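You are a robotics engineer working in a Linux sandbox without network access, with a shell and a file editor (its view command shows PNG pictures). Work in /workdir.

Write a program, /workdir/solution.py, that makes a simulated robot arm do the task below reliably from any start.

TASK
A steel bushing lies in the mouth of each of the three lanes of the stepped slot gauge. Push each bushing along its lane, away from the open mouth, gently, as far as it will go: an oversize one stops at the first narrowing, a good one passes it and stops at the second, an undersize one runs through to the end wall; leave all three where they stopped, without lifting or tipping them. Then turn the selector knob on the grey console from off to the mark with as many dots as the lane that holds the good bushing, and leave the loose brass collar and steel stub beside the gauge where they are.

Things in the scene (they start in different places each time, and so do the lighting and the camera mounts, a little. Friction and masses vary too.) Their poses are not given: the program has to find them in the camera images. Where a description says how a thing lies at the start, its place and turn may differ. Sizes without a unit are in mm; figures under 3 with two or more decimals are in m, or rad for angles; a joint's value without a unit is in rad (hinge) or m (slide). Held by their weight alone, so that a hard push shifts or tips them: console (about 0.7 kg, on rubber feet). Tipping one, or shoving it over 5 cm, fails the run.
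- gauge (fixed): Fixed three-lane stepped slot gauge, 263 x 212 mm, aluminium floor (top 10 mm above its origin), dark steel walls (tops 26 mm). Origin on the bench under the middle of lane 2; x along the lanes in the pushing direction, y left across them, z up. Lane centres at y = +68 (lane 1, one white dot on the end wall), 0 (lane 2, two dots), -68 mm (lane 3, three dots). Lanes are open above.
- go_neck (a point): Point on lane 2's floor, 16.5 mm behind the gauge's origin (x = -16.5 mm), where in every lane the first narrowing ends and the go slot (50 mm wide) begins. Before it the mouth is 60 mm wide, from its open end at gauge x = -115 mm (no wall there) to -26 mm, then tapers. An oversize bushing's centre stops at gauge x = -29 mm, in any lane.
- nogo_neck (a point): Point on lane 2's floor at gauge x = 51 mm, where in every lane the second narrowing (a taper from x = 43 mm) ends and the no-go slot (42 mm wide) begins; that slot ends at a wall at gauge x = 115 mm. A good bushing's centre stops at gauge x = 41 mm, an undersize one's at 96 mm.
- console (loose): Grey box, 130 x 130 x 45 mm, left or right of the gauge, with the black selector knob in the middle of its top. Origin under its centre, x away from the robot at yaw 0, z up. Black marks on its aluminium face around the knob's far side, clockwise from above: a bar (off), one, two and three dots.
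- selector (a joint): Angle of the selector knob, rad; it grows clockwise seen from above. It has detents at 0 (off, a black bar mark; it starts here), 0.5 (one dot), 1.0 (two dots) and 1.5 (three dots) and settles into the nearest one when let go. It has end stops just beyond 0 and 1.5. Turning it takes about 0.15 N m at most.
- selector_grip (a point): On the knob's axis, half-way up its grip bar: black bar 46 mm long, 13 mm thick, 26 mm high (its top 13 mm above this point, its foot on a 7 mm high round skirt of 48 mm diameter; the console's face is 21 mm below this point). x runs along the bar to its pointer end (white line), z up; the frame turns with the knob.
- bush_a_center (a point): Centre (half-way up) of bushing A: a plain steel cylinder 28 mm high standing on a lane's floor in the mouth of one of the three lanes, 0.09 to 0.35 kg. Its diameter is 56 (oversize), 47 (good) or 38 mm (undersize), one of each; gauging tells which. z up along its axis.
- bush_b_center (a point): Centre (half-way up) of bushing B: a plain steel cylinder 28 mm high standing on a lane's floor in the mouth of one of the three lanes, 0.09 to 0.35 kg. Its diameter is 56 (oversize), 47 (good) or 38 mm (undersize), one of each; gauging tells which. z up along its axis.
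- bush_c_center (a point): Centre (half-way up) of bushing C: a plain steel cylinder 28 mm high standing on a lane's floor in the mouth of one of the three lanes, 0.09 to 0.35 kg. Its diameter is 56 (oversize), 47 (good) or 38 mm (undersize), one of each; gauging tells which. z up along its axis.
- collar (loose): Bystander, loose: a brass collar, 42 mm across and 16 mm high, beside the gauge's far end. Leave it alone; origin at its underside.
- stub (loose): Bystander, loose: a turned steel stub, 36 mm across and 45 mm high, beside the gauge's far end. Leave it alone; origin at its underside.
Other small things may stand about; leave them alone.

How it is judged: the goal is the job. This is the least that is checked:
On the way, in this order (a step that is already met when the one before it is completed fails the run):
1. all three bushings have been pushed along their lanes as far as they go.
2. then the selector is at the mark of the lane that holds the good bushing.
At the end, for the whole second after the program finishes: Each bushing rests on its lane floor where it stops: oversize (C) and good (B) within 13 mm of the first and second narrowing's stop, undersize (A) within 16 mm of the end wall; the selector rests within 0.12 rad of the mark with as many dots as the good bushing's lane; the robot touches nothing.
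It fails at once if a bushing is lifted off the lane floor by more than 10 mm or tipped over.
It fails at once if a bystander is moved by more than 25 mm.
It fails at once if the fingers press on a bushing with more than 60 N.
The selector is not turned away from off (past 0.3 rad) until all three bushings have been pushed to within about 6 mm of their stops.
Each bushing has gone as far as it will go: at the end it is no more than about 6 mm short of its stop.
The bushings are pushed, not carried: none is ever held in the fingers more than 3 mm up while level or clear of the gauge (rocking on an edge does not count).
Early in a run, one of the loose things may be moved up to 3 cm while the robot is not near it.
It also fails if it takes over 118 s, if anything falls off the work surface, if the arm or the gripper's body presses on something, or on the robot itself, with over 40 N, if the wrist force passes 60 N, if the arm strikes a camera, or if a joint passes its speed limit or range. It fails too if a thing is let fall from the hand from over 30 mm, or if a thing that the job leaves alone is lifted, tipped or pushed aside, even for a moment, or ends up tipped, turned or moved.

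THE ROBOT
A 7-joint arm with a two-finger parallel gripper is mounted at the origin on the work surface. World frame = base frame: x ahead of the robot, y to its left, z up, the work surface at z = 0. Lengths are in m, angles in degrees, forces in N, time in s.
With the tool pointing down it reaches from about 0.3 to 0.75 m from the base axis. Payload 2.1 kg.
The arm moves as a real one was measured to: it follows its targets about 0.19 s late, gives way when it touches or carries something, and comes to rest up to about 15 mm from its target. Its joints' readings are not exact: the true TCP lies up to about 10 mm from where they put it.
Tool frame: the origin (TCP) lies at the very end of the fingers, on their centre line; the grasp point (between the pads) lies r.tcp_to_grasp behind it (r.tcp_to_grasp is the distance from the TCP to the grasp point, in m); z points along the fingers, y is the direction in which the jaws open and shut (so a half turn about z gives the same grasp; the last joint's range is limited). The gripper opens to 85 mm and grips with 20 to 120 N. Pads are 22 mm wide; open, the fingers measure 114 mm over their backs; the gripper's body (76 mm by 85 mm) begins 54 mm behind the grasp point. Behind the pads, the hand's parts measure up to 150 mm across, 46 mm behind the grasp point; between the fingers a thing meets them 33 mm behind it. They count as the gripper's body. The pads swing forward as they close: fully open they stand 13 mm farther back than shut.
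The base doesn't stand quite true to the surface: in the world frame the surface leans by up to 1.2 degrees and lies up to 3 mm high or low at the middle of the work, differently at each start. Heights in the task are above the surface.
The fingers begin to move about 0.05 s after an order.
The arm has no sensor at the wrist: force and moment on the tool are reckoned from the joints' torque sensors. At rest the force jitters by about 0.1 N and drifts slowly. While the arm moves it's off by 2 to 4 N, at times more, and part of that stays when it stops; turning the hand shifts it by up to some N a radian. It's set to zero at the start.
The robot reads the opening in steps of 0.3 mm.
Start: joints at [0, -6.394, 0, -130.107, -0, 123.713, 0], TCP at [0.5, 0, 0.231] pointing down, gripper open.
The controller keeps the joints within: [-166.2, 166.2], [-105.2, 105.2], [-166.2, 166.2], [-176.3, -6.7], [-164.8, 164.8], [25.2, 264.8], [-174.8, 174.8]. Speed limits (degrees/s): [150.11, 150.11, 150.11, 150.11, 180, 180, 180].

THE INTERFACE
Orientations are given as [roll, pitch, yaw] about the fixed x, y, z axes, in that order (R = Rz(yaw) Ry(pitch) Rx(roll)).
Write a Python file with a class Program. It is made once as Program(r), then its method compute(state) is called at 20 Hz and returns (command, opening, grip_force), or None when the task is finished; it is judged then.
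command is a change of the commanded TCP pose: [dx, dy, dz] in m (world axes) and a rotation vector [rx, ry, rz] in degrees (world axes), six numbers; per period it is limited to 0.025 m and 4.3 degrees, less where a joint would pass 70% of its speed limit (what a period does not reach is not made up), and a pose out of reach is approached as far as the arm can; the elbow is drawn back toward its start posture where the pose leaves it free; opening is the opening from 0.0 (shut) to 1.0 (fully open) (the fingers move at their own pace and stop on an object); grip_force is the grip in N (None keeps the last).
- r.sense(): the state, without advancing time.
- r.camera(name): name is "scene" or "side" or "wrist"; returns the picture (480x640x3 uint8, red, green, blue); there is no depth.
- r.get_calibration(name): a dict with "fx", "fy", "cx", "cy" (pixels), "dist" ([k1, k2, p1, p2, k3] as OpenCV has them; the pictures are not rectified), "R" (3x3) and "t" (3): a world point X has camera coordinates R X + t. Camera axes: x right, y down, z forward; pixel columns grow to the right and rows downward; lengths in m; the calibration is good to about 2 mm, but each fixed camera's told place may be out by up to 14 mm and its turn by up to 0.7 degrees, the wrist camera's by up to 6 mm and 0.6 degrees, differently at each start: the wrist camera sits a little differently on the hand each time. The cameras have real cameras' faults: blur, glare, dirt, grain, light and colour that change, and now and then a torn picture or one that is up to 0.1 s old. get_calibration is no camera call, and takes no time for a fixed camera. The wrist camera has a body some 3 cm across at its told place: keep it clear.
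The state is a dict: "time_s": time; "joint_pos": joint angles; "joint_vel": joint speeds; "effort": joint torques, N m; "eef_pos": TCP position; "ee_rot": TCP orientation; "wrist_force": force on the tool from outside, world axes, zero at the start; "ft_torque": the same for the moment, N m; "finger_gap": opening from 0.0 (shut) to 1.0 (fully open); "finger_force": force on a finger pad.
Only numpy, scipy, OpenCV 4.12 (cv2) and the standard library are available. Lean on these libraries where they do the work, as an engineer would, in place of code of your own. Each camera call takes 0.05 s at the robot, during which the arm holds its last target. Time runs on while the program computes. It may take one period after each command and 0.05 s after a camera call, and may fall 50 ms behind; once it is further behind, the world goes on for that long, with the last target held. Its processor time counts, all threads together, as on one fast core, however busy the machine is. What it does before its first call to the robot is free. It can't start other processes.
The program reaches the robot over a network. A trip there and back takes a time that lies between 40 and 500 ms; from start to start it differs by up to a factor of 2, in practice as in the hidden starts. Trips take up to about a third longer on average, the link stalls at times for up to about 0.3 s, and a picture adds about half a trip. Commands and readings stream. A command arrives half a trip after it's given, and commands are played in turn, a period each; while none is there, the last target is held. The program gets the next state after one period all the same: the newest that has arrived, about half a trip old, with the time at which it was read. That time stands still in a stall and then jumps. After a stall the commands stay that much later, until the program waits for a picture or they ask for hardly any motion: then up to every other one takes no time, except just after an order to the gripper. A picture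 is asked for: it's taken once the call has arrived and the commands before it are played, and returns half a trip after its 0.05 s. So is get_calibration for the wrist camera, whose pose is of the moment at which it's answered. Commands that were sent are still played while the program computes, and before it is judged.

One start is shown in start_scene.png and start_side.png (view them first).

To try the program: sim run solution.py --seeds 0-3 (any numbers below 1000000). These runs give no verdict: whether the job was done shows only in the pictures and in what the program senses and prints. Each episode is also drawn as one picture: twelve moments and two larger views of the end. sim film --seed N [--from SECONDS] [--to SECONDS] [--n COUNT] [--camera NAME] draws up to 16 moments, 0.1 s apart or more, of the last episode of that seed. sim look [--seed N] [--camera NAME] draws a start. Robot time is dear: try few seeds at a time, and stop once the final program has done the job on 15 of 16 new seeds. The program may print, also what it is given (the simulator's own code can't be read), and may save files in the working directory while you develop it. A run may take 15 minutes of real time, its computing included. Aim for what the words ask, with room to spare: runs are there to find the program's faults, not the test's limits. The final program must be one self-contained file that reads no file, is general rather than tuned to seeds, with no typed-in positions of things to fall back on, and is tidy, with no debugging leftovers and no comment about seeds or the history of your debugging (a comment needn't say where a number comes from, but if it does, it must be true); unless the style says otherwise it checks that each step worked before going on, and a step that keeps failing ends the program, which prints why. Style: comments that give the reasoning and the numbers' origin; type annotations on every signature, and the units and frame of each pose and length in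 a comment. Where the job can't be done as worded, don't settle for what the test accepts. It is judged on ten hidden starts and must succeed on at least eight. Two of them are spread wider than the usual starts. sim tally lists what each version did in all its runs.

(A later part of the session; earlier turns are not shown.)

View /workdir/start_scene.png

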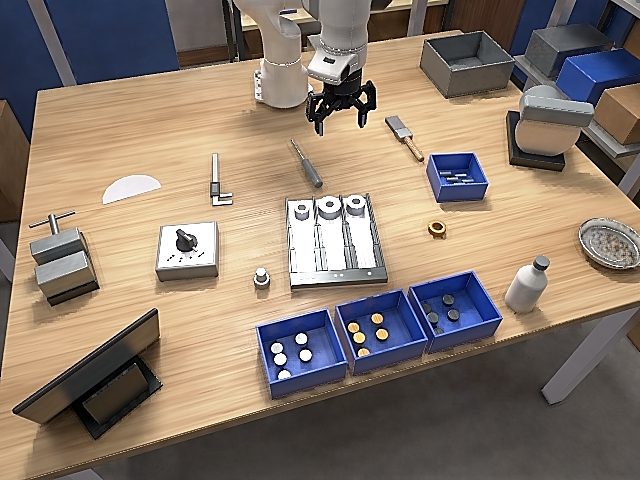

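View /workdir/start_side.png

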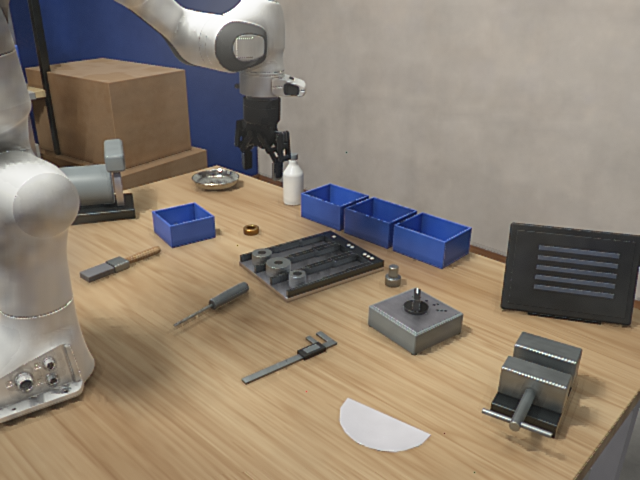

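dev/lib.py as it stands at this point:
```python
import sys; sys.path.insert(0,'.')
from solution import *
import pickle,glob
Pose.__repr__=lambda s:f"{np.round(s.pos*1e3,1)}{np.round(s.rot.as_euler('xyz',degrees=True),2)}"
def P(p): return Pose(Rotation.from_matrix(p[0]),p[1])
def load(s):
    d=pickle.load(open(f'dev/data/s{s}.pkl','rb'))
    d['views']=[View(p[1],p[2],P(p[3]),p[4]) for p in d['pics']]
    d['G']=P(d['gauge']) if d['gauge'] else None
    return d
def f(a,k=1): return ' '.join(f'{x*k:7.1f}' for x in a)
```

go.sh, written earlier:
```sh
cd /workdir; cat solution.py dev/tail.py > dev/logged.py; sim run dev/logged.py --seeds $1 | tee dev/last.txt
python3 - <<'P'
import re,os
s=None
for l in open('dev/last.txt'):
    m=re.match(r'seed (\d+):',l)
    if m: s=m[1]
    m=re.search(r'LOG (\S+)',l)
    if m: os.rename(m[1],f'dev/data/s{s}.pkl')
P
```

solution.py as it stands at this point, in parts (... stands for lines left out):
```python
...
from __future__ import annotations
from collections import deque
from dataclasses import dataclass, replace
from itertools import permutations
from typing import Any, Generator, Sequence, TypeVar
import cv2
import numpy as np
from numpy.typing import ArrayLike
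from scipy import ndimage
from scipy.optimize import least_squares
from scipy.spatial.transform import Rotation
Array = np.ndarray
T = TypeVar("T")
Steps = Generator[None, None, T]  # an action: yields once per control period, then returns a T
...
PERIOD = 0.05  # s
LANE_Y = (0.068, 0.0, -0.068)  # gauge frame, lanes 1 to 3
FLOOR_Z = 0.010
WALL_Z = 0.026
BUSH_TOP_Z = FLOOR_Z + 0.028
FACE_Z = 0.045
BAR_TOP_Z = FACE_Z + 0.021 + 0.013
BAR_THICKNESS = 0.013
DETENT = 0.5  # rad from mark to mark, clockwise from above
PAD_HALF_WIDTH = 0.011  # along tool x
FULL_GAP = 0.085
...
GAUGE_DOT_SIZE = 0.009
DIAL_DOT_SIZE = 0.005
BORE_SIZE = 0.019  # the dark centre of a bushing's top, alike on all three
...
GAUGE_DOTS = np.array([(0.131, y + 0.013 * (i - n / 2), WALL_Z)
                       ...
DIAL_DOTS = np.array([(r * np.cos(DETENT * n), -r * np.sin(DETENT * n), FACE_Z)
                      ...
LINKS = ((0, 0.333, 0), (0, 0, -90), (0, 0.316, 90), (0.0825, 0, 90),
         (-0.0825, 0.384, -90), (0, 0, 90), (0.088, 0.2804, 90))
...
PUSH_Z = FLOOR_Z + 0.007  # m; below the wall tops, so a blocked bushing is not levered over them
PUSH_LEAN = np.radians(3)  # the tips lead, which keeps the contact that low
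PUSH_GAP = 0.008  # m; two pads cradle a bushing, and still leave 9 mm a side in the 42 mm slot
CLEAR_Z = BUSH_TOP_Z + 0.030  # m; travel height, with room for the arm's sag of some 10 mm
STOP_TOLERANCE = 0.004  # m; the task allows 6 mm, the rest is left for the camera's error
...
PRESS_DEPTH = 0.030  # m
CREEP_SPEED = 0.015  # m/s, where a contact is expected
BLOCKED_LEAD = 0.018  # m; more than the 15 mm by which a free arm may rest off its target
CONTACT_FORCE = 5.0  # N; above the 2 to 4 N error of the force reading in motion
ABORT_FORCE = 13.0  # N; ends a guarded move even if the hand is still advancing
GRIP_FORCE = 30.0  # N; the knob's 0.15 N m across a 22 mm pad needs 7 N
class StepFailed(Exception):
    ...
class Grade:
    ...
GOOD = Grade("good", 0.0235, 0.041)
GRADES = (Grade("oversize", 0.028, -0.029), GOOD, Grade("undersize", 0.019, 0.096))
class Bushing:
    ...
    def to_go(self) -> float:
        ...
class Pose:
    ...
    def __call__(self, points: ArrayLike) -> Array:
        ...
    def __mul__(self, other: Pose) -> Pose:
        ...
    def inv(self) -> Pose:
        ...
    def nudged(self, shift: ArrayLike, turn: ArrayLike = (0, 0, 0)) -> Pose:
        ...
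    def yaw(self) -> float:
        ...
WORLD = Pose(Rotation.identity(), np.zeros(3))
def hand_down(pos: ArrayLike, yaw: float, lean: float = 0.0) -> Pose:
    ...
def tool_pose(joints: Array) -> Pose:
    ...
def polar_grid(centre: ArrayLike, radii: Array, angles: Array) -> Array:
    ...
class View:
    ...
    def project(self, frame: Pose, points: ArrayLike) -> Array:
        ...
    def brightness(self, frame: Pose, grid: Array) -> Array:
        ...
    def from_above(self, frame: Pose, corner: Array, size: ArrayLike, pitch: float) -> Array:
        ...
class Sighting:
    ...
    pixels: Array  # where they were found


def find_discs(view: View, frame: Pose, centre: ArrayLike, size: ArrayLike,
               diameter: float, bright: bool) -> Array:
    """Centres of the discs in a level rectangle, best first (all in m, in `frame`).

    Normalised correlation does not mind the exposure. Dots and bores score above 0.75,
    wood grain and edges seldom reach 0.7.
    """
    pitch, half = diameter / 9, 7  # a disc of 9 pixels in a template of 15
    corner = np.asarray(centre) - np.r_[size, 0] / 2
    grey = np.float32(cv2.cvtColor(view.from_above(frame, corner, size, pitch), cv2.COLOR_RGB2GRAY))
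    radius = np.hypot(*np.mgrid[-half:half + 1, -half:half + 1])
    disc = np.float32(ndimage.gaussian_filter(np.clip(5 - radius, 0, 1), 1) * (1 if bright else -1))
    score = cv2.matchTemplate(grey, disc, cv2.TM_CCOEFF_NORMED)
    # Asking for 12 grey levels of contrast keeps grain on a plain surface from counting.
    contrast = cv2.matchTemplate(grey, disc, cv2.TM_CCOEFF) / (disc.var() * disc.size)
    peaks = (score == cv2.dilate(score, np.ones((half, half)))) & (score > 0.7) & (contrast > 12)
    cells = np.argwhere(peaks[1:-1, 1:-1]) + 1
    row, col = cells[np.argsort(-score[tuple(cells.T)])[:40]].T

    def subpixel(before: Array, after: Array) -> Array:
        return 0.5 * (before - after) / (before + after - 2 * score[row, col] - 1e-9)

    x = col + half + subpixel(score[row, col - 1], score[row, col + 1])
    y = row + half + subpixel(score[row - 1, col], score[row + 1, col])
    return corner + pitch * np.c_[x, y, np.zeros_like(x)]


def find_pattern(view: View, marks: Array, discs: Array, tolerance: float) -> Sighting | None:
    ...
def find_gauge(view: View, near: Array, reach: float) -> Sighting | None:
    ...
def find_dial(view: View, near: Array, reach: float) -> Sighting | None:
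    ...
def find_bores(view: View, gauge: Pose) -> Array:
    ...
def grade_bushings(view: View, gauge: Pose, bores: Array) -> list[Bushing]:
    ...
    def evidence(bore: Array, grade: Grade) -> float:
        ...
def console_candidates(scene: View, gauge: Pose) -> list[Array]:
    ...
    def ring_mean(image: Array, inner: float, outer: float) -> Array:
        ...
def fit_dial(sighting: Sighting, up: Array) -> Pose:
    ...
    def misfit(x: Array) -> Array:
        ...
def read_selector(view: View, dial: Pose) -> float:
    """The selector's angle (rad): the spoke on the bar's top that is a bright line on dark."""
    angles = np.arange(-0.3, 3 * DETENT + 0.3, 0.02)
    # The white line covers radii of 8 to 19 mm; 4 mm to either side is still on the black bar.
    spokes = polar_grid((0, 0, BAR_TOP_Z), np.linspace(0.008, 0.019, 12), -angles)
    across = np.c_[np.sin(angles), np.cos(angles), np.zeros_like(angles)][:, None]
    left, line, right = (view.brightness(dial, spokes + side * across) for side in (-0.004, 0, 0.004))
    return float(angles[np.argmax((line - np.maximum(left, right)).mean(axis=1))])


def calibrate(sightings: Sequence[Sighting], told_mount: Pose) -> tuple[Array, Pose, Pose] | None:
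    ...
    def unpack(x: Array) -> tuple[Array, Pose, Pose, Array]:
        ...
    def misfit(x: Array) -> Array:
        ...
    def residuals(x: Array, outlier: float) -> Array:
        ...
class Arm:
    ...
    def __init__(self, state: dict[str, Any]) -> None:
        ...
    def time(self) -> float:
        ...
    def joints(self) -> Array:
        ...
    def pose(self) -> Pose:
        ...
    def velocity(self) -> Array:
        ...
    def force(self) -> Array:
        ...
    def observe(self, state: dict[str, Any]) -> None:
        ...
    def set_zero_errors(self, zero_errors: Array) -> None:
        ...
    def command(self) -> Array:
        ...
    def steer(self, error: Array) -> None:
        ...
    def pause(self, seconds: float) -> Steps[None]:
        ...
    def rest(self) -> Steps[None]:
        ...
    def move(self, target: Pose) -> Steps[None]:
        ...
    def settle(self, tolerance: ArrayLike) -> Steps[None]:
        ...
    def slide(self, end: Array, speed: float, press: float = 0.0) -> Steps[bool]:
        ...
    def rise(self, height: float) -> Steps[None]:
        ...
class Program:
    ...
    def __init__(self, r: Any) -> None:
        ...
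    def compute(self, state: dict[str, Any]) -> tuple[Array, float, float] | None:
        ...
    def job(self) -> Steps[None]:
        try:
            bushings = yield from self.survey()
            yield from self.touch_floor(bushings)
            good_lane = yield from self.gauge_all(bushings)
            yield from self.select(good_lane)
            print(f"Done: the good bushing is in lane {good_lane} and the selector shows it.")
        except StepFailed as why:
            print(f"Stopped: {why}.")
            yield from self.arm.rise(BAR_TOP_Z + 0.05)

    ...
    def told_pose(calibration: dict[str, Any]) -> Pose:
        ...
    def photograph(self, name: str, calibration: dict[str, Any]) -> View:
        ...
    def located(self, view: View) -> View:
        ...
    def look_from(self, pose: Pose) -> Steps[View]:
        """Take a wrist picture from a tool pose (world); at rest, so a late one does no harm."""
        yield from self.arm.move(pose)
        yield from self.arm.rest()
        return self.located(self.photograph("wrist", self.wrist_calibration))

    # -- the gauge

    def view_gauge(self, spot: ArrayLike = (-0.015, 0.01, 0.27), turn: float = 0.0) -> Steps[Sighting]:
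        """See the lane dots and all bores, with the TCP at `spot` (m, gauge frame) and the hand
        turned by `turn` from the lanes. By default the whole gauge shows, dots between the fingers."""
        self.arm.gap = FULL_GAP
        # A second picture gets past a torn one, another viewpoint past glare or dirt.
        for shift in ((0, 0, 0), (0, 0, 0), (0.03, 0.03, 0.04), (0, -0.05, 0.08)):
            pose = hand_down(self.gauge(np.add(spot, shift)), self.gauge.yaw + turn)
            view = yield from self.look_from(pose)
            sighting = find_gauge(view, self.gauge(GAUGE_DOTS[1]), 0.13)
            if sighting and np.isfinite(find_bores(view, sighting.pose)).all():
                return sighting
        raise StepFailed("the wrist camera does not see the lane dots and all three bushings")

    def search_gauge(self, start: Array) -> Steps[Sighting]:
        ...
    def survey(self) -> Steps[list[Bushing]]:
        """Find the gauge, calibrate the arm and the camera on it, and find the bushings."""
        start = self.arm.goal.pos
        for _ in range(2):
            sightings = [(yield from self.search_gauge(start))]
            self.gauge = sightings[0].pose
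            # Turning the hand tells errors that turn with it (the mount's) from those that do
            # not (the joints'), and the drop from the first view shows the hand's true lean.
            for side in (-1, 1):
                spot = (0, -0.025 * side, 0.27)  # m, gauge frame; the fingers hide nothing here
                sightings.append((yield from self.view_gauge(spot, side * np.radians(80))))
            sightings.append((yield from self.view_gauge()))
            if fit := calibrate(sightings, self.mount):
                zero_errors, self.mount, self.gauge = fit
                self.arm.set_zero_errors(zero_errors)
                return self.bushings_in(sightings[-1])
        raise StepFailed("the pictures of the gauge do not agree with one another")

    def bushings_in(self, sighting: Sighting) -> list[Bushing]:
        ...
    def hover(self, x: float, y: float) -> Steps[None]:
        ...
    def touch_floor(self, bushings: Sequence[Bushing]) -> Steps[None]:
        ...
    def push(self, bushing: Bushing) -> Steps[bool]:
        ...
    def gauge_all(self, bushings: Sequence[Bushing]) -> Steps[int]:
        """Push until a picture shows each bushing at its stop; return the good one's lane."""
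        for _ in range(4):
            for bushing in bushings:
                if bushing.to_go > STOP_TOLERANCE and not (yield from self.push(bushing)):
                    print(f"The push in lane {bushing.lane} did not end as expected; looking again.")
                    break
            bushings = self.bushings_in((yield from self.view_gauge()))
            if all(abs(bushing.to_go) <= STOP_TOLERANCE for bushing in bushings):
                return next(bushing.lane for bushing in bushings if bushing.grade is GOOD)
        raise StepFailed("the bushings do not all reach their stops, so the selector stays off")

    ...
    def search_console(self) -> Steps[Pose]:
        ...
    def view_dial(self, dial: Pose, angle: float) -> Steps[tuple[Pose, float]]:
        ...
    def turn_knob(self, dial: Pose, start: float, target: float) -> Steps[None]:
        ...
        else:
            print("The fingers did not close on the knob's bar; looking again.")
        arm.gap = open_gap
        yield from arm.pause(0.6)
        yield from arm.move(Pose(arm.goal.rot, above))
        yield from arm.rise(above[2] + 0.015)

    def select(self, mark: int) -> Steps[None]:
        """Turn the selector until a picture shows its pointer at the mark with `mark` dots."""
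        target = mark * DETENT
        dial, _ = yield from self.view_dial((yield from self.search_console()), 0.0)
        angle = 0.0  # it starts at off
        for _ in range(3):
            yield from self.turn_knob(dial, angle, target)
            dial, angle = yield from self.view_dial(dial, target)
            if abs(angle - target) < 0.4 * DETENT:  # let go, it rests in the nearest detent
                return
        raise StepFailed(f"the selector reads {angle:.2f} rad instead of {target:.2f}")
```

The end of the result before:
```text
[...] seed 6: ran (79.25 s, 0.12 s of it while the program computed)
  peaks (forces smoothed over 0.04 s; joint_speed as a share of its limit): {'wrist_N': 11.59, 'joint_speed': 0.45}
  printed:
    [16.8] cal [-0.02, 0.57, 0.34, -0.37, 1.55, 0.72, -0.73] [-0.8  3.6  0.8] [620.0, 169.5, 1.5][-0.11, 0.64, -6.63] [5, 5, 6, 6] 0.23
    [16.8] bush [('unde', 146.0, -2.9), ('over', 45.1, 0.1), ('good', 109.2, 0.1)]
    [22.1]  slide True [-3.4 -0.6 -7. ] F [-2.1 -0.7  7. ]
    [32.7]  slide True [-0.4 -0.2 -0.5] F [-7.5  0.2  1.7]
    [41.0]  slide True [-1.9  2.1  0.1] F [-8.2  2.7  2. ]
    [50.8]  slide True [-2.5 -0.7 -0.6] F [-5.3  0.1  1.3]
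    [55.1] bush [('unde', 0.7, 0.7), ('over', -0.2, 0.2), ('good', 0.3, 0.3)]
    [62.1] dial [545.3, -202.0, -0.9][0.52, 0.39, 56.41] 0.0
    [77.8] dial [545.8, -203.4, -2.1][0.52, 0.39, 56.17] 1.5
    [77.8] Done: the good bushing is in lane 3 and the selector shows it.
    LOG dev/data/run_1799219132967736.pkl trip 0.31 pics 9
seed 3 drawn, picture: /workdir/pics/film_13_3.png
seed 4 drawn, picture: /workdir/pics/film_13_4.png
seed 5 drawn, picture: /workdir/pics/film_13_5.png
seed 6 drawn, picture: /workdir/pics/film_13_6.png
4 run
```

```bash
cd /workdir; python3 dev/marg.py 3 4 5 6; python3 - <<'E'
import sys; sys.path.insert(0,'dev')
from lib import *
rows=[]
for s in (4,5):
    V=load(s)['views'][1:7]; ims=[]
    for v in V:
        im=v.image[:,:,::-1].copy(); g=find_gauge(v,v.camera((0,0,.5)),.3)
        print(s,g and (len(g.marks),g.pose,np.round(find_bores(v,g.pose)[:,:2]*1e3).tolist())); ims.append(im)
    rows+= [np.hstack(ims[:3]),np.hstack(ims[3:])]
cv2.imwrite('dev/a.jpg',np.vstack(rows))
E
```

View /workdir/dev/a.jpg

```text
3 [([0.55, 0.24], 0.5), ([0.5, -0.64], 0.22), ([0.83, -0.55], 0.07)]
    ['ogu 3.15 px0.2', 'ogu 3.31 px1.5', 'ogu 3.29 px0.2', 'ogu 2.88 px0.3', 'ogu inf px0.7']
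    min z above floor 2.8  max |y| 4.4
4 [([0.5, 0.27], 0.69), ([0.49, -0.63], 0.18), ([0.59, -0.34], 0.07)]
    ['uog 1.24 px0.2', 'uog 2.26 px0.3', 'uog 2.16 px0.3', 'uog 2.01 px0.3', 'uog inf px0.4']
    min z above floor 2.6  max |y| 2.5
5 [([0.49, -0.37], 0.68), ([0.83, -0.57], 0.08), ([0.83, 0.48], 0.05)]
    ['guo 2.46 px0.2', 'guo 3.07 px0.4', 'guo 2.96 px0.3', 'guo 2.71 px0.2', 'guo inf px0.3']
    min z above floor 3.0  max |y| 3.0
6 [([0.54, -0.2], 0.43), ([0.81, 0.59], 0.18), ([0.38, 0.8], 0.05)]
    ['uog 2.18 px0.1', 'uog 2.81 px0.3', 'uog 2.74 px0.2', 'uog 3.00 px0.2', 'uog inf px0.6']
    min z above floor 3.3  max |y| 5.1
4 (6, [577.6 -57.8   0. ][  0.     0.   -11.02], [[-70.0, 72.0], [-64.0, 5.0], [-76.0, -63.0]])
4 None
4 None
4 (6, [575.9 -55.5   0. ][  0.     0.   -11.32], [[-70.0, 71.0], [-64.0, 3.0], [-76.0, -66.0]])
4 (6, [573.1 -50.7   0. ][  0.     0.   -11.03], [[-69.0, 69.0], [-63.0, 3.0], [-75.0, -64.0]])
4 (6, [575.3 -52.5   0. ][  0.     0.   -10.61], [[-70.0, 72.0], [-64.0, 5.0], [-76.0, -63.0]])
5 (6, [609.7 -44.7   0. ][ 0.    0.   -6.45], [[-84.0, 69.0], [-80.0, 3.0], [-75.0, -66.0]])
5 None
5 None
5 (6, [615.8 -40.6  -0. ][ 0.    0.   -6.46], [[-85.0, 69.0], [-81.0, 3.0], [-76.0, -66.0]])
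5 (6, [607.5 -45.7   0. ][ 0.    0.   -6.11], [[-83.0, 68.0], [-79.0, 2.0], [-74.0, -66.0]])
5 (6, [609.3 -39.2   0. ][ 0.    0.   -6.09], [[-84.0, 68.0], [-80.0, 3.0], [-75.0, -66.0]])
```

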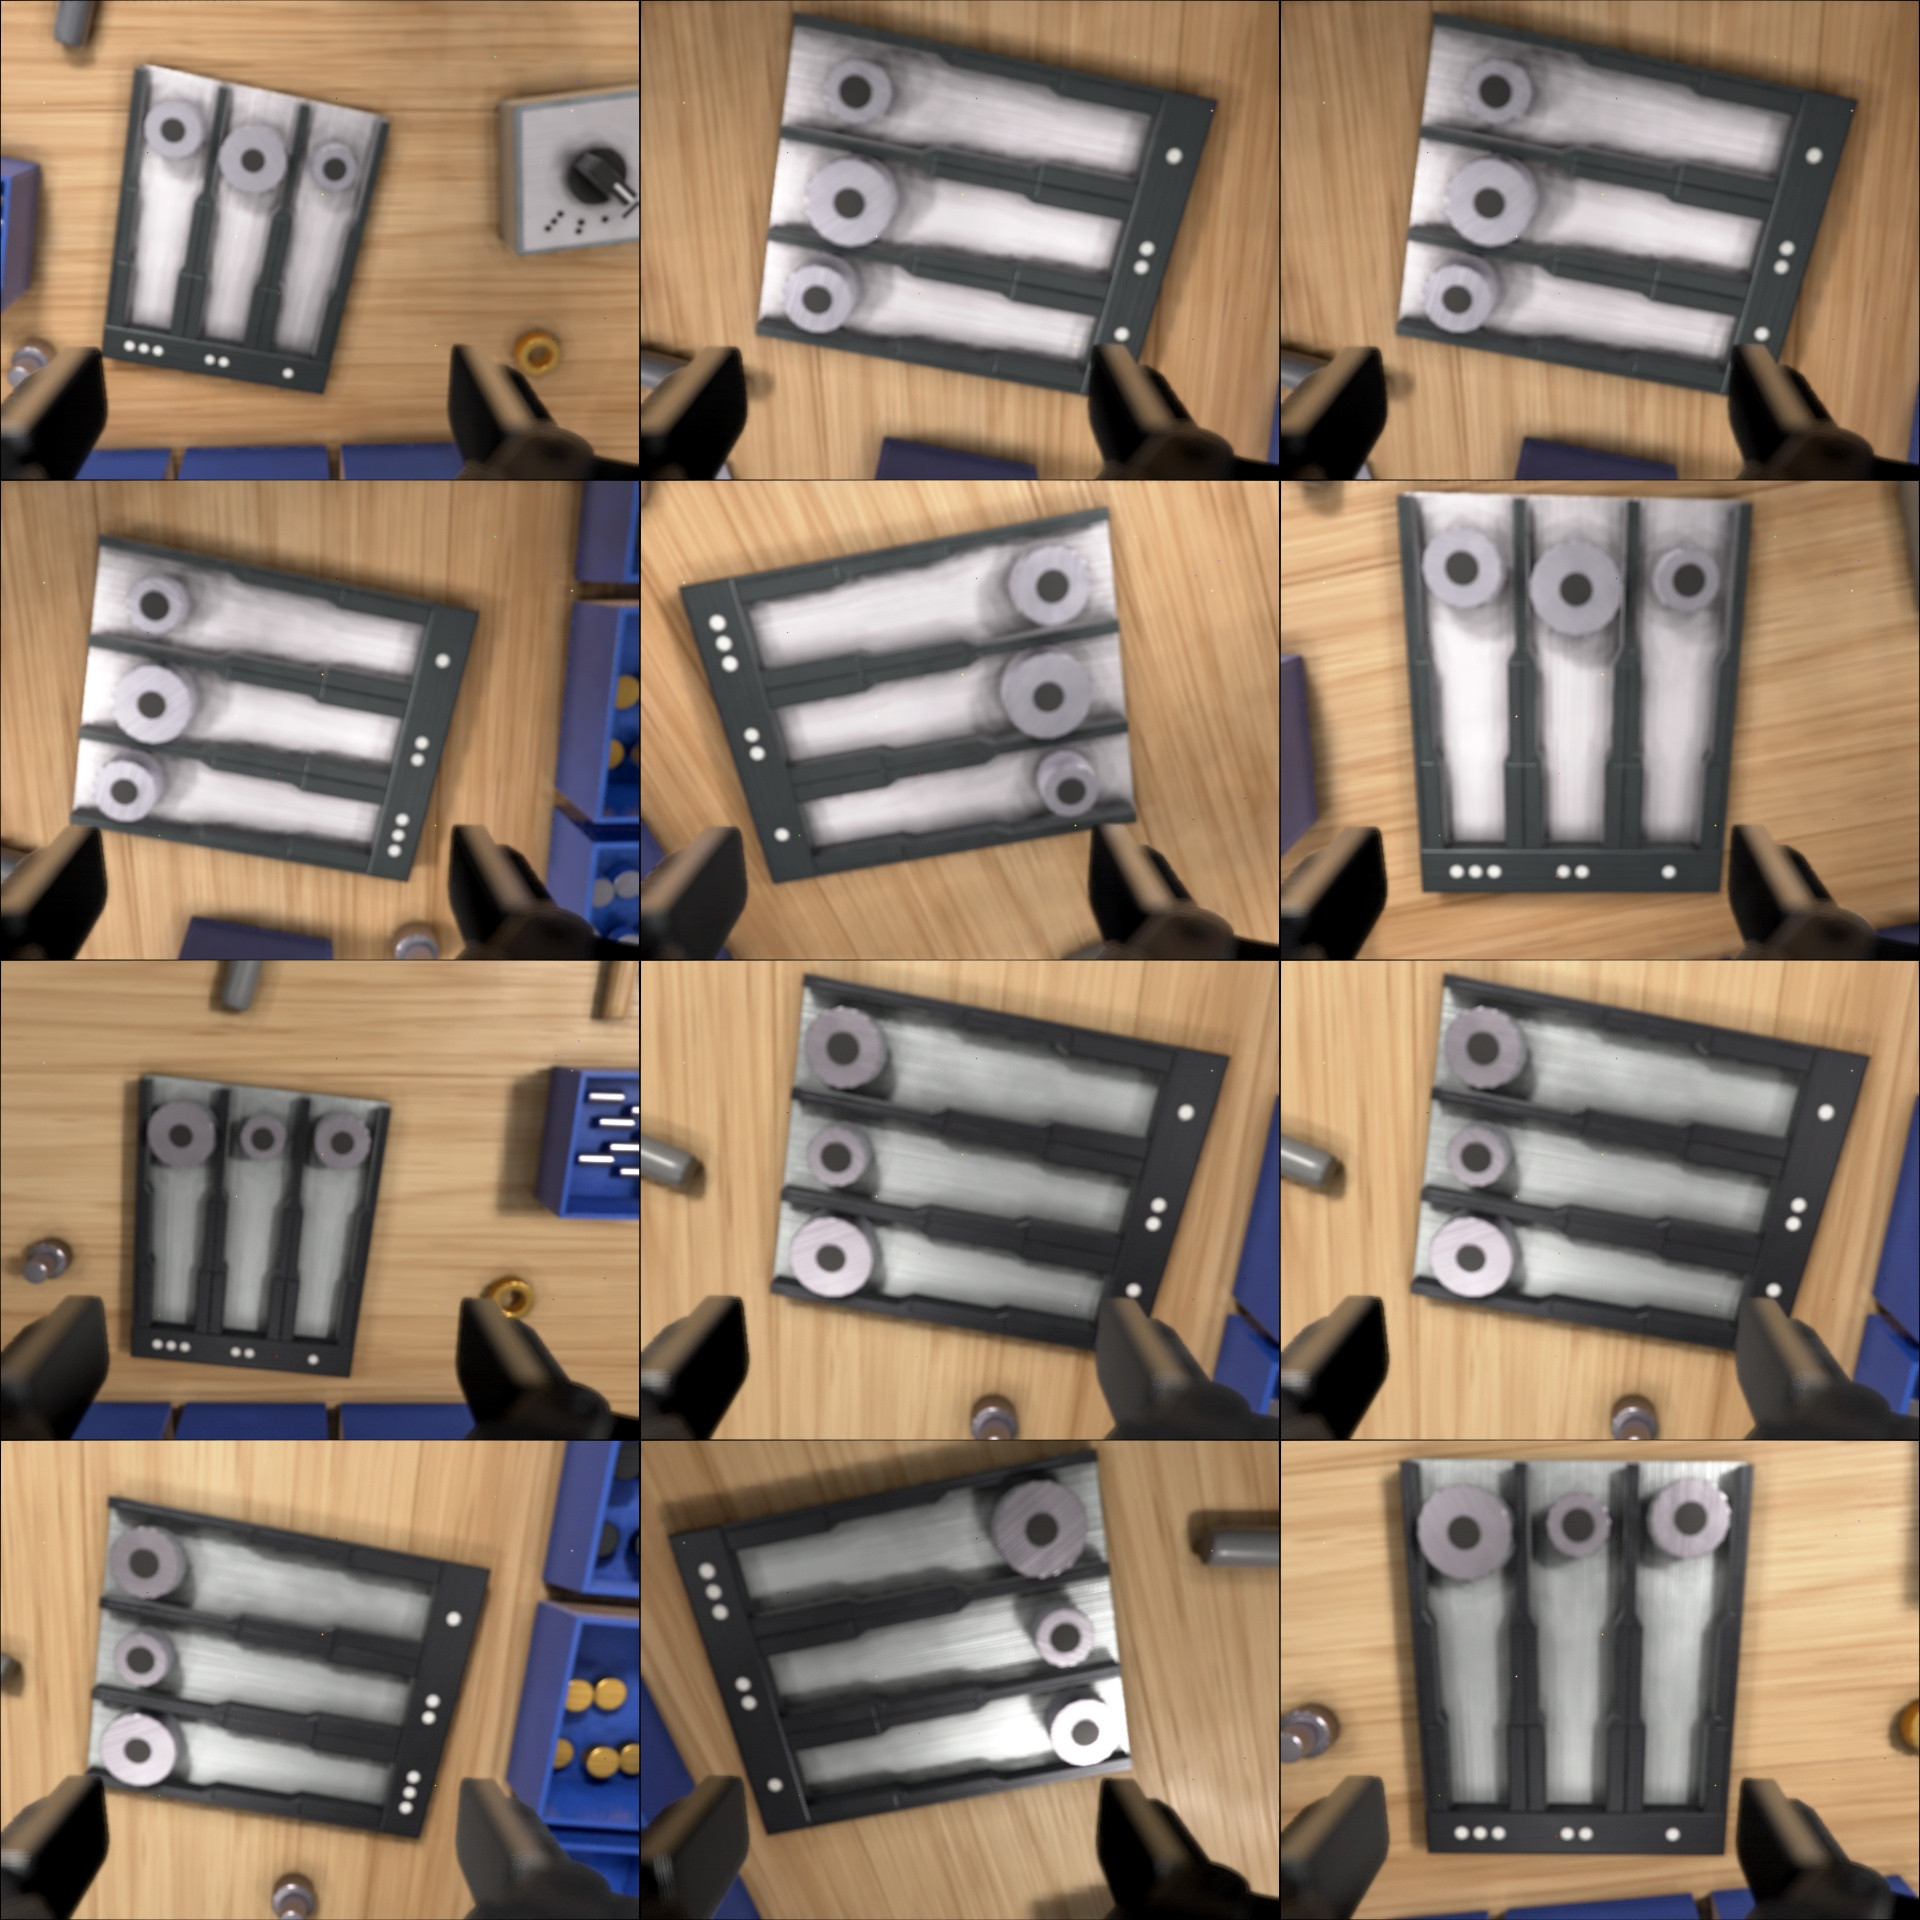

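```bash
cd /workdir; python3 - <<'E'
s=open('solution.py').read()
def rep(a,b):
    global s
    assert s.count(a)==1,a
    s=s.replace(a,b)
rep('''            for side in (-1, 1):
                spot = (0, -0.025 * side, 0.27)  # m, gauge frame; the fingers hide nothing here
                sightings.append((yield from self.view_gauge(spot, side * np.radians(80))))
''','''            # The spots (m, gauge frame) keep the fingers from hiding a dot or a bore.
            for spot, degrees in (((0.035, 0.03, 0.30), -80), ((0, -0.025, 0.28), 80)):
                sightings.append((yield from self.view_gauge(spot, np.radians(degrees))))
''')
rep("(-0.015, 0.01, 0.27)","(-0.015, 0.01, 0.28)")
rep('''            if all(abs(bushing.to_go)''','''            print("; ".join(f"lane {b.lane}: {b.grade.name}, {1000 * b.to_go:.1f} mm to go"
                            for b in bushings))
            if all(abs(bushing.to_go)''')
rep('''            yield from self.select(good_lane)
            print(f"Done: the good bushing is in lane {good_lane} and the selector shows it.")''','''            angle = yield from self.select(good_lane)
            print(f"Done: the good bushing is in lane {good_lane}, the selector at {angle:.2f} rad.")''')
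rep('''    def select(self, mark: int) -> Steps[None]:
        """Turn the selector until a picture shows its pointer at the mark with `mark` dots."""''','''    def select(self, mark: int) -> Steps[float]:
        """Turn the selector until a picture shows it at `mark` dots; return the angle seen."""''')
rep('''nearest detent
                return
''','''nearest detent
                return angle
''')
rep('''Dots and bores score above 0.75,
    wood grain and edges seldom reach 0.7.''','''The threshold of 0.7 lies between the
    usual scores of dots and bores and those of wood grain and edges.''')
rep("# The white line covers radii of 8 to 19 mm;","# Radii of 8 to 19 mm lie on the white line;")
open('solution.py','w').write(s)
E
cp dev/tail.py dev/tail0.py
cat >> dev/tail.py <<'E'
_gb=grade_bushings; _n=[0,0]
def grade_bushings(*a):
    o=_gb(*a); _n[0]+=1
    if _n[0]==1 and o[0].grade is GOOD:
        o=[replace(o[0],grade=o[2].grade),o[1],replace(o[2],grade=o[0].grade)]; _n[1]=1
    return o
_tk=Program.turn_knob
def _turn(s,d,a,b):
    _n[1]+=1
    yield from _tk(s,d,a,b-.5*(_n[1]==1))
Program.turn_knob=_turn
E
bash dev/go.sh 4-5; cp dev/tail0.py dev/tail.py
```

```text
seed 4: ran (94.04 s, 0.21 s of it while the program computed)
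  peaks (forces smoothed over 0.04 s; joint_speed as a share of its limit): {'wrist_N': 11.5, 'joint_speed': 0.42}
  printed:
    [15.1] cal [-0.01, 0.11, 0.1, 0.05, 1.54, -0.03, 0.08] [-0.1  1.2  0. ] [574.7, -37.5, 0.9][-0.48, 0.23, -12.35] [6, 6, 6, 6] 0.14
    [15.1] bush [('unde', 165.7, -0.8), ('over', 34.0, 0.2), ('good', 114.9, 0.7)]
    [20.1]  slide True [-6.2  0.8  0.3] F [-1.6  1.8  5.3]
    [31.5]  slide True [ 1.3 -0.4 -0.4] F [-6.  -0.9  0.7]
    [39.8]  slide True [1.2 0.  0.6] F [-6.   0.3  4.2]
    [50.1]  slide True [ 1.2 -0.3 -0.3] F [-5.  -0.   4.3]
    [54.6] bush [('unde', 0.6, -1.1), ('over', -0.3, 0.0), ('good', 0.1, 0.1)]
    [54.6] lane 1: undersize, 0.6 mm to go; lane 2: oversize, -0.3 mm to go; lane 3: good, 0.1 mm to go
    [62.5] dial [525.9, 259.0, 6.4][-0.02, 0.53, 49.91] 0.0
    [78.9] dial [526.4, 259.3, 4.8][-0.02, 0.53, 49.88] 1.0
    [92.5] dial [526.4, 258.9, 4.8][-0.02, 0.53, 49.81] 1.5
    [92.5] Done: the good bushing is in lane 3, the selector at 1.50 rad.
    LOG dev/data/run_1799219502106150.pkl trip 0.33 pics 10
seed 5: ran (87.92 s, 0.16 s of it while the program computed)
  peaks (forces smoothed over 0.04 s; joint_speed as a share of its limit): {'wrist_N': 12.43, 'joint_speed': 0.42}
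  printed:
    [15.0] cal [-0.01, 0.7, -0.12, -0.63, 1.82, 0.55, 0.11] [3.2 1.4 0.8] [607.4, -28.0, -11.7][1.08, 0.56, -7.34] [6, 6, 6, 6] 0.15
    [15.0] bush [('over', 54.3, -1.1), ('unde', 175.1, 1.4), ('good', 114.7, 1.5)]
    [20.1]  slide True [-5.6 -0.9 -0.2] F [-1.1 -2.1  8.7]
    [30.0]  slide False [30.   0.  -0.6] F [-4.4 -0.5  1.5]
    [31.4] The push in lane 1 did not end as expected; looking again.
    [34.2] bush [('good', 41.9, -1.1), ('unde', 175.1, 1.2), ('over', 44.7, 1.3)]
    [34.2] lane 1: good, 41.9 mm to go; lane 2: undersize, 175.1 mm to go; lane 3: oversize, 44.7 mm to go
    [41.0]  slide True [-2.3  3.4  0.8] F [-6.5  1.9  5. ]
    [53.1]  slide True [-0.  -0.3 -0.2] F [-6.5 -0.5  1.2]
    [61.7]  slide True [-0.3 -0.6  0.5] F [-5.6  1.2  3.5]
    [66.3] bush [('good', 0.6, 0.2), ('unde', 0.5, 0.3), ('over', -0.3, 0.2)]
    [66.3] lane 1: good, 0.6 mm to go; lane 2: undersize, 0.5 mm to go; lane 3: oversize, -0.3 mm to go
    [73.4] dial [493.9, -357.1, -11.8][1.12, -0.49, 43.71] 0.0
    [86.4] dial [493.7, -356.5, -11.2][1.12, -0.48, 43.34] 0.5
    [86.4] Done: the good bushing is in lane 1, the selector at 0.50 rad.
    LOG dev/data/run_1799219493160394.pkl trip 0.39 pics 10
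seed 4 drawn, picture: /workdir/pics/film_15_4.png
seed 5 drawn, picture: /workdir/pics/film_15_5.png
2 run
```

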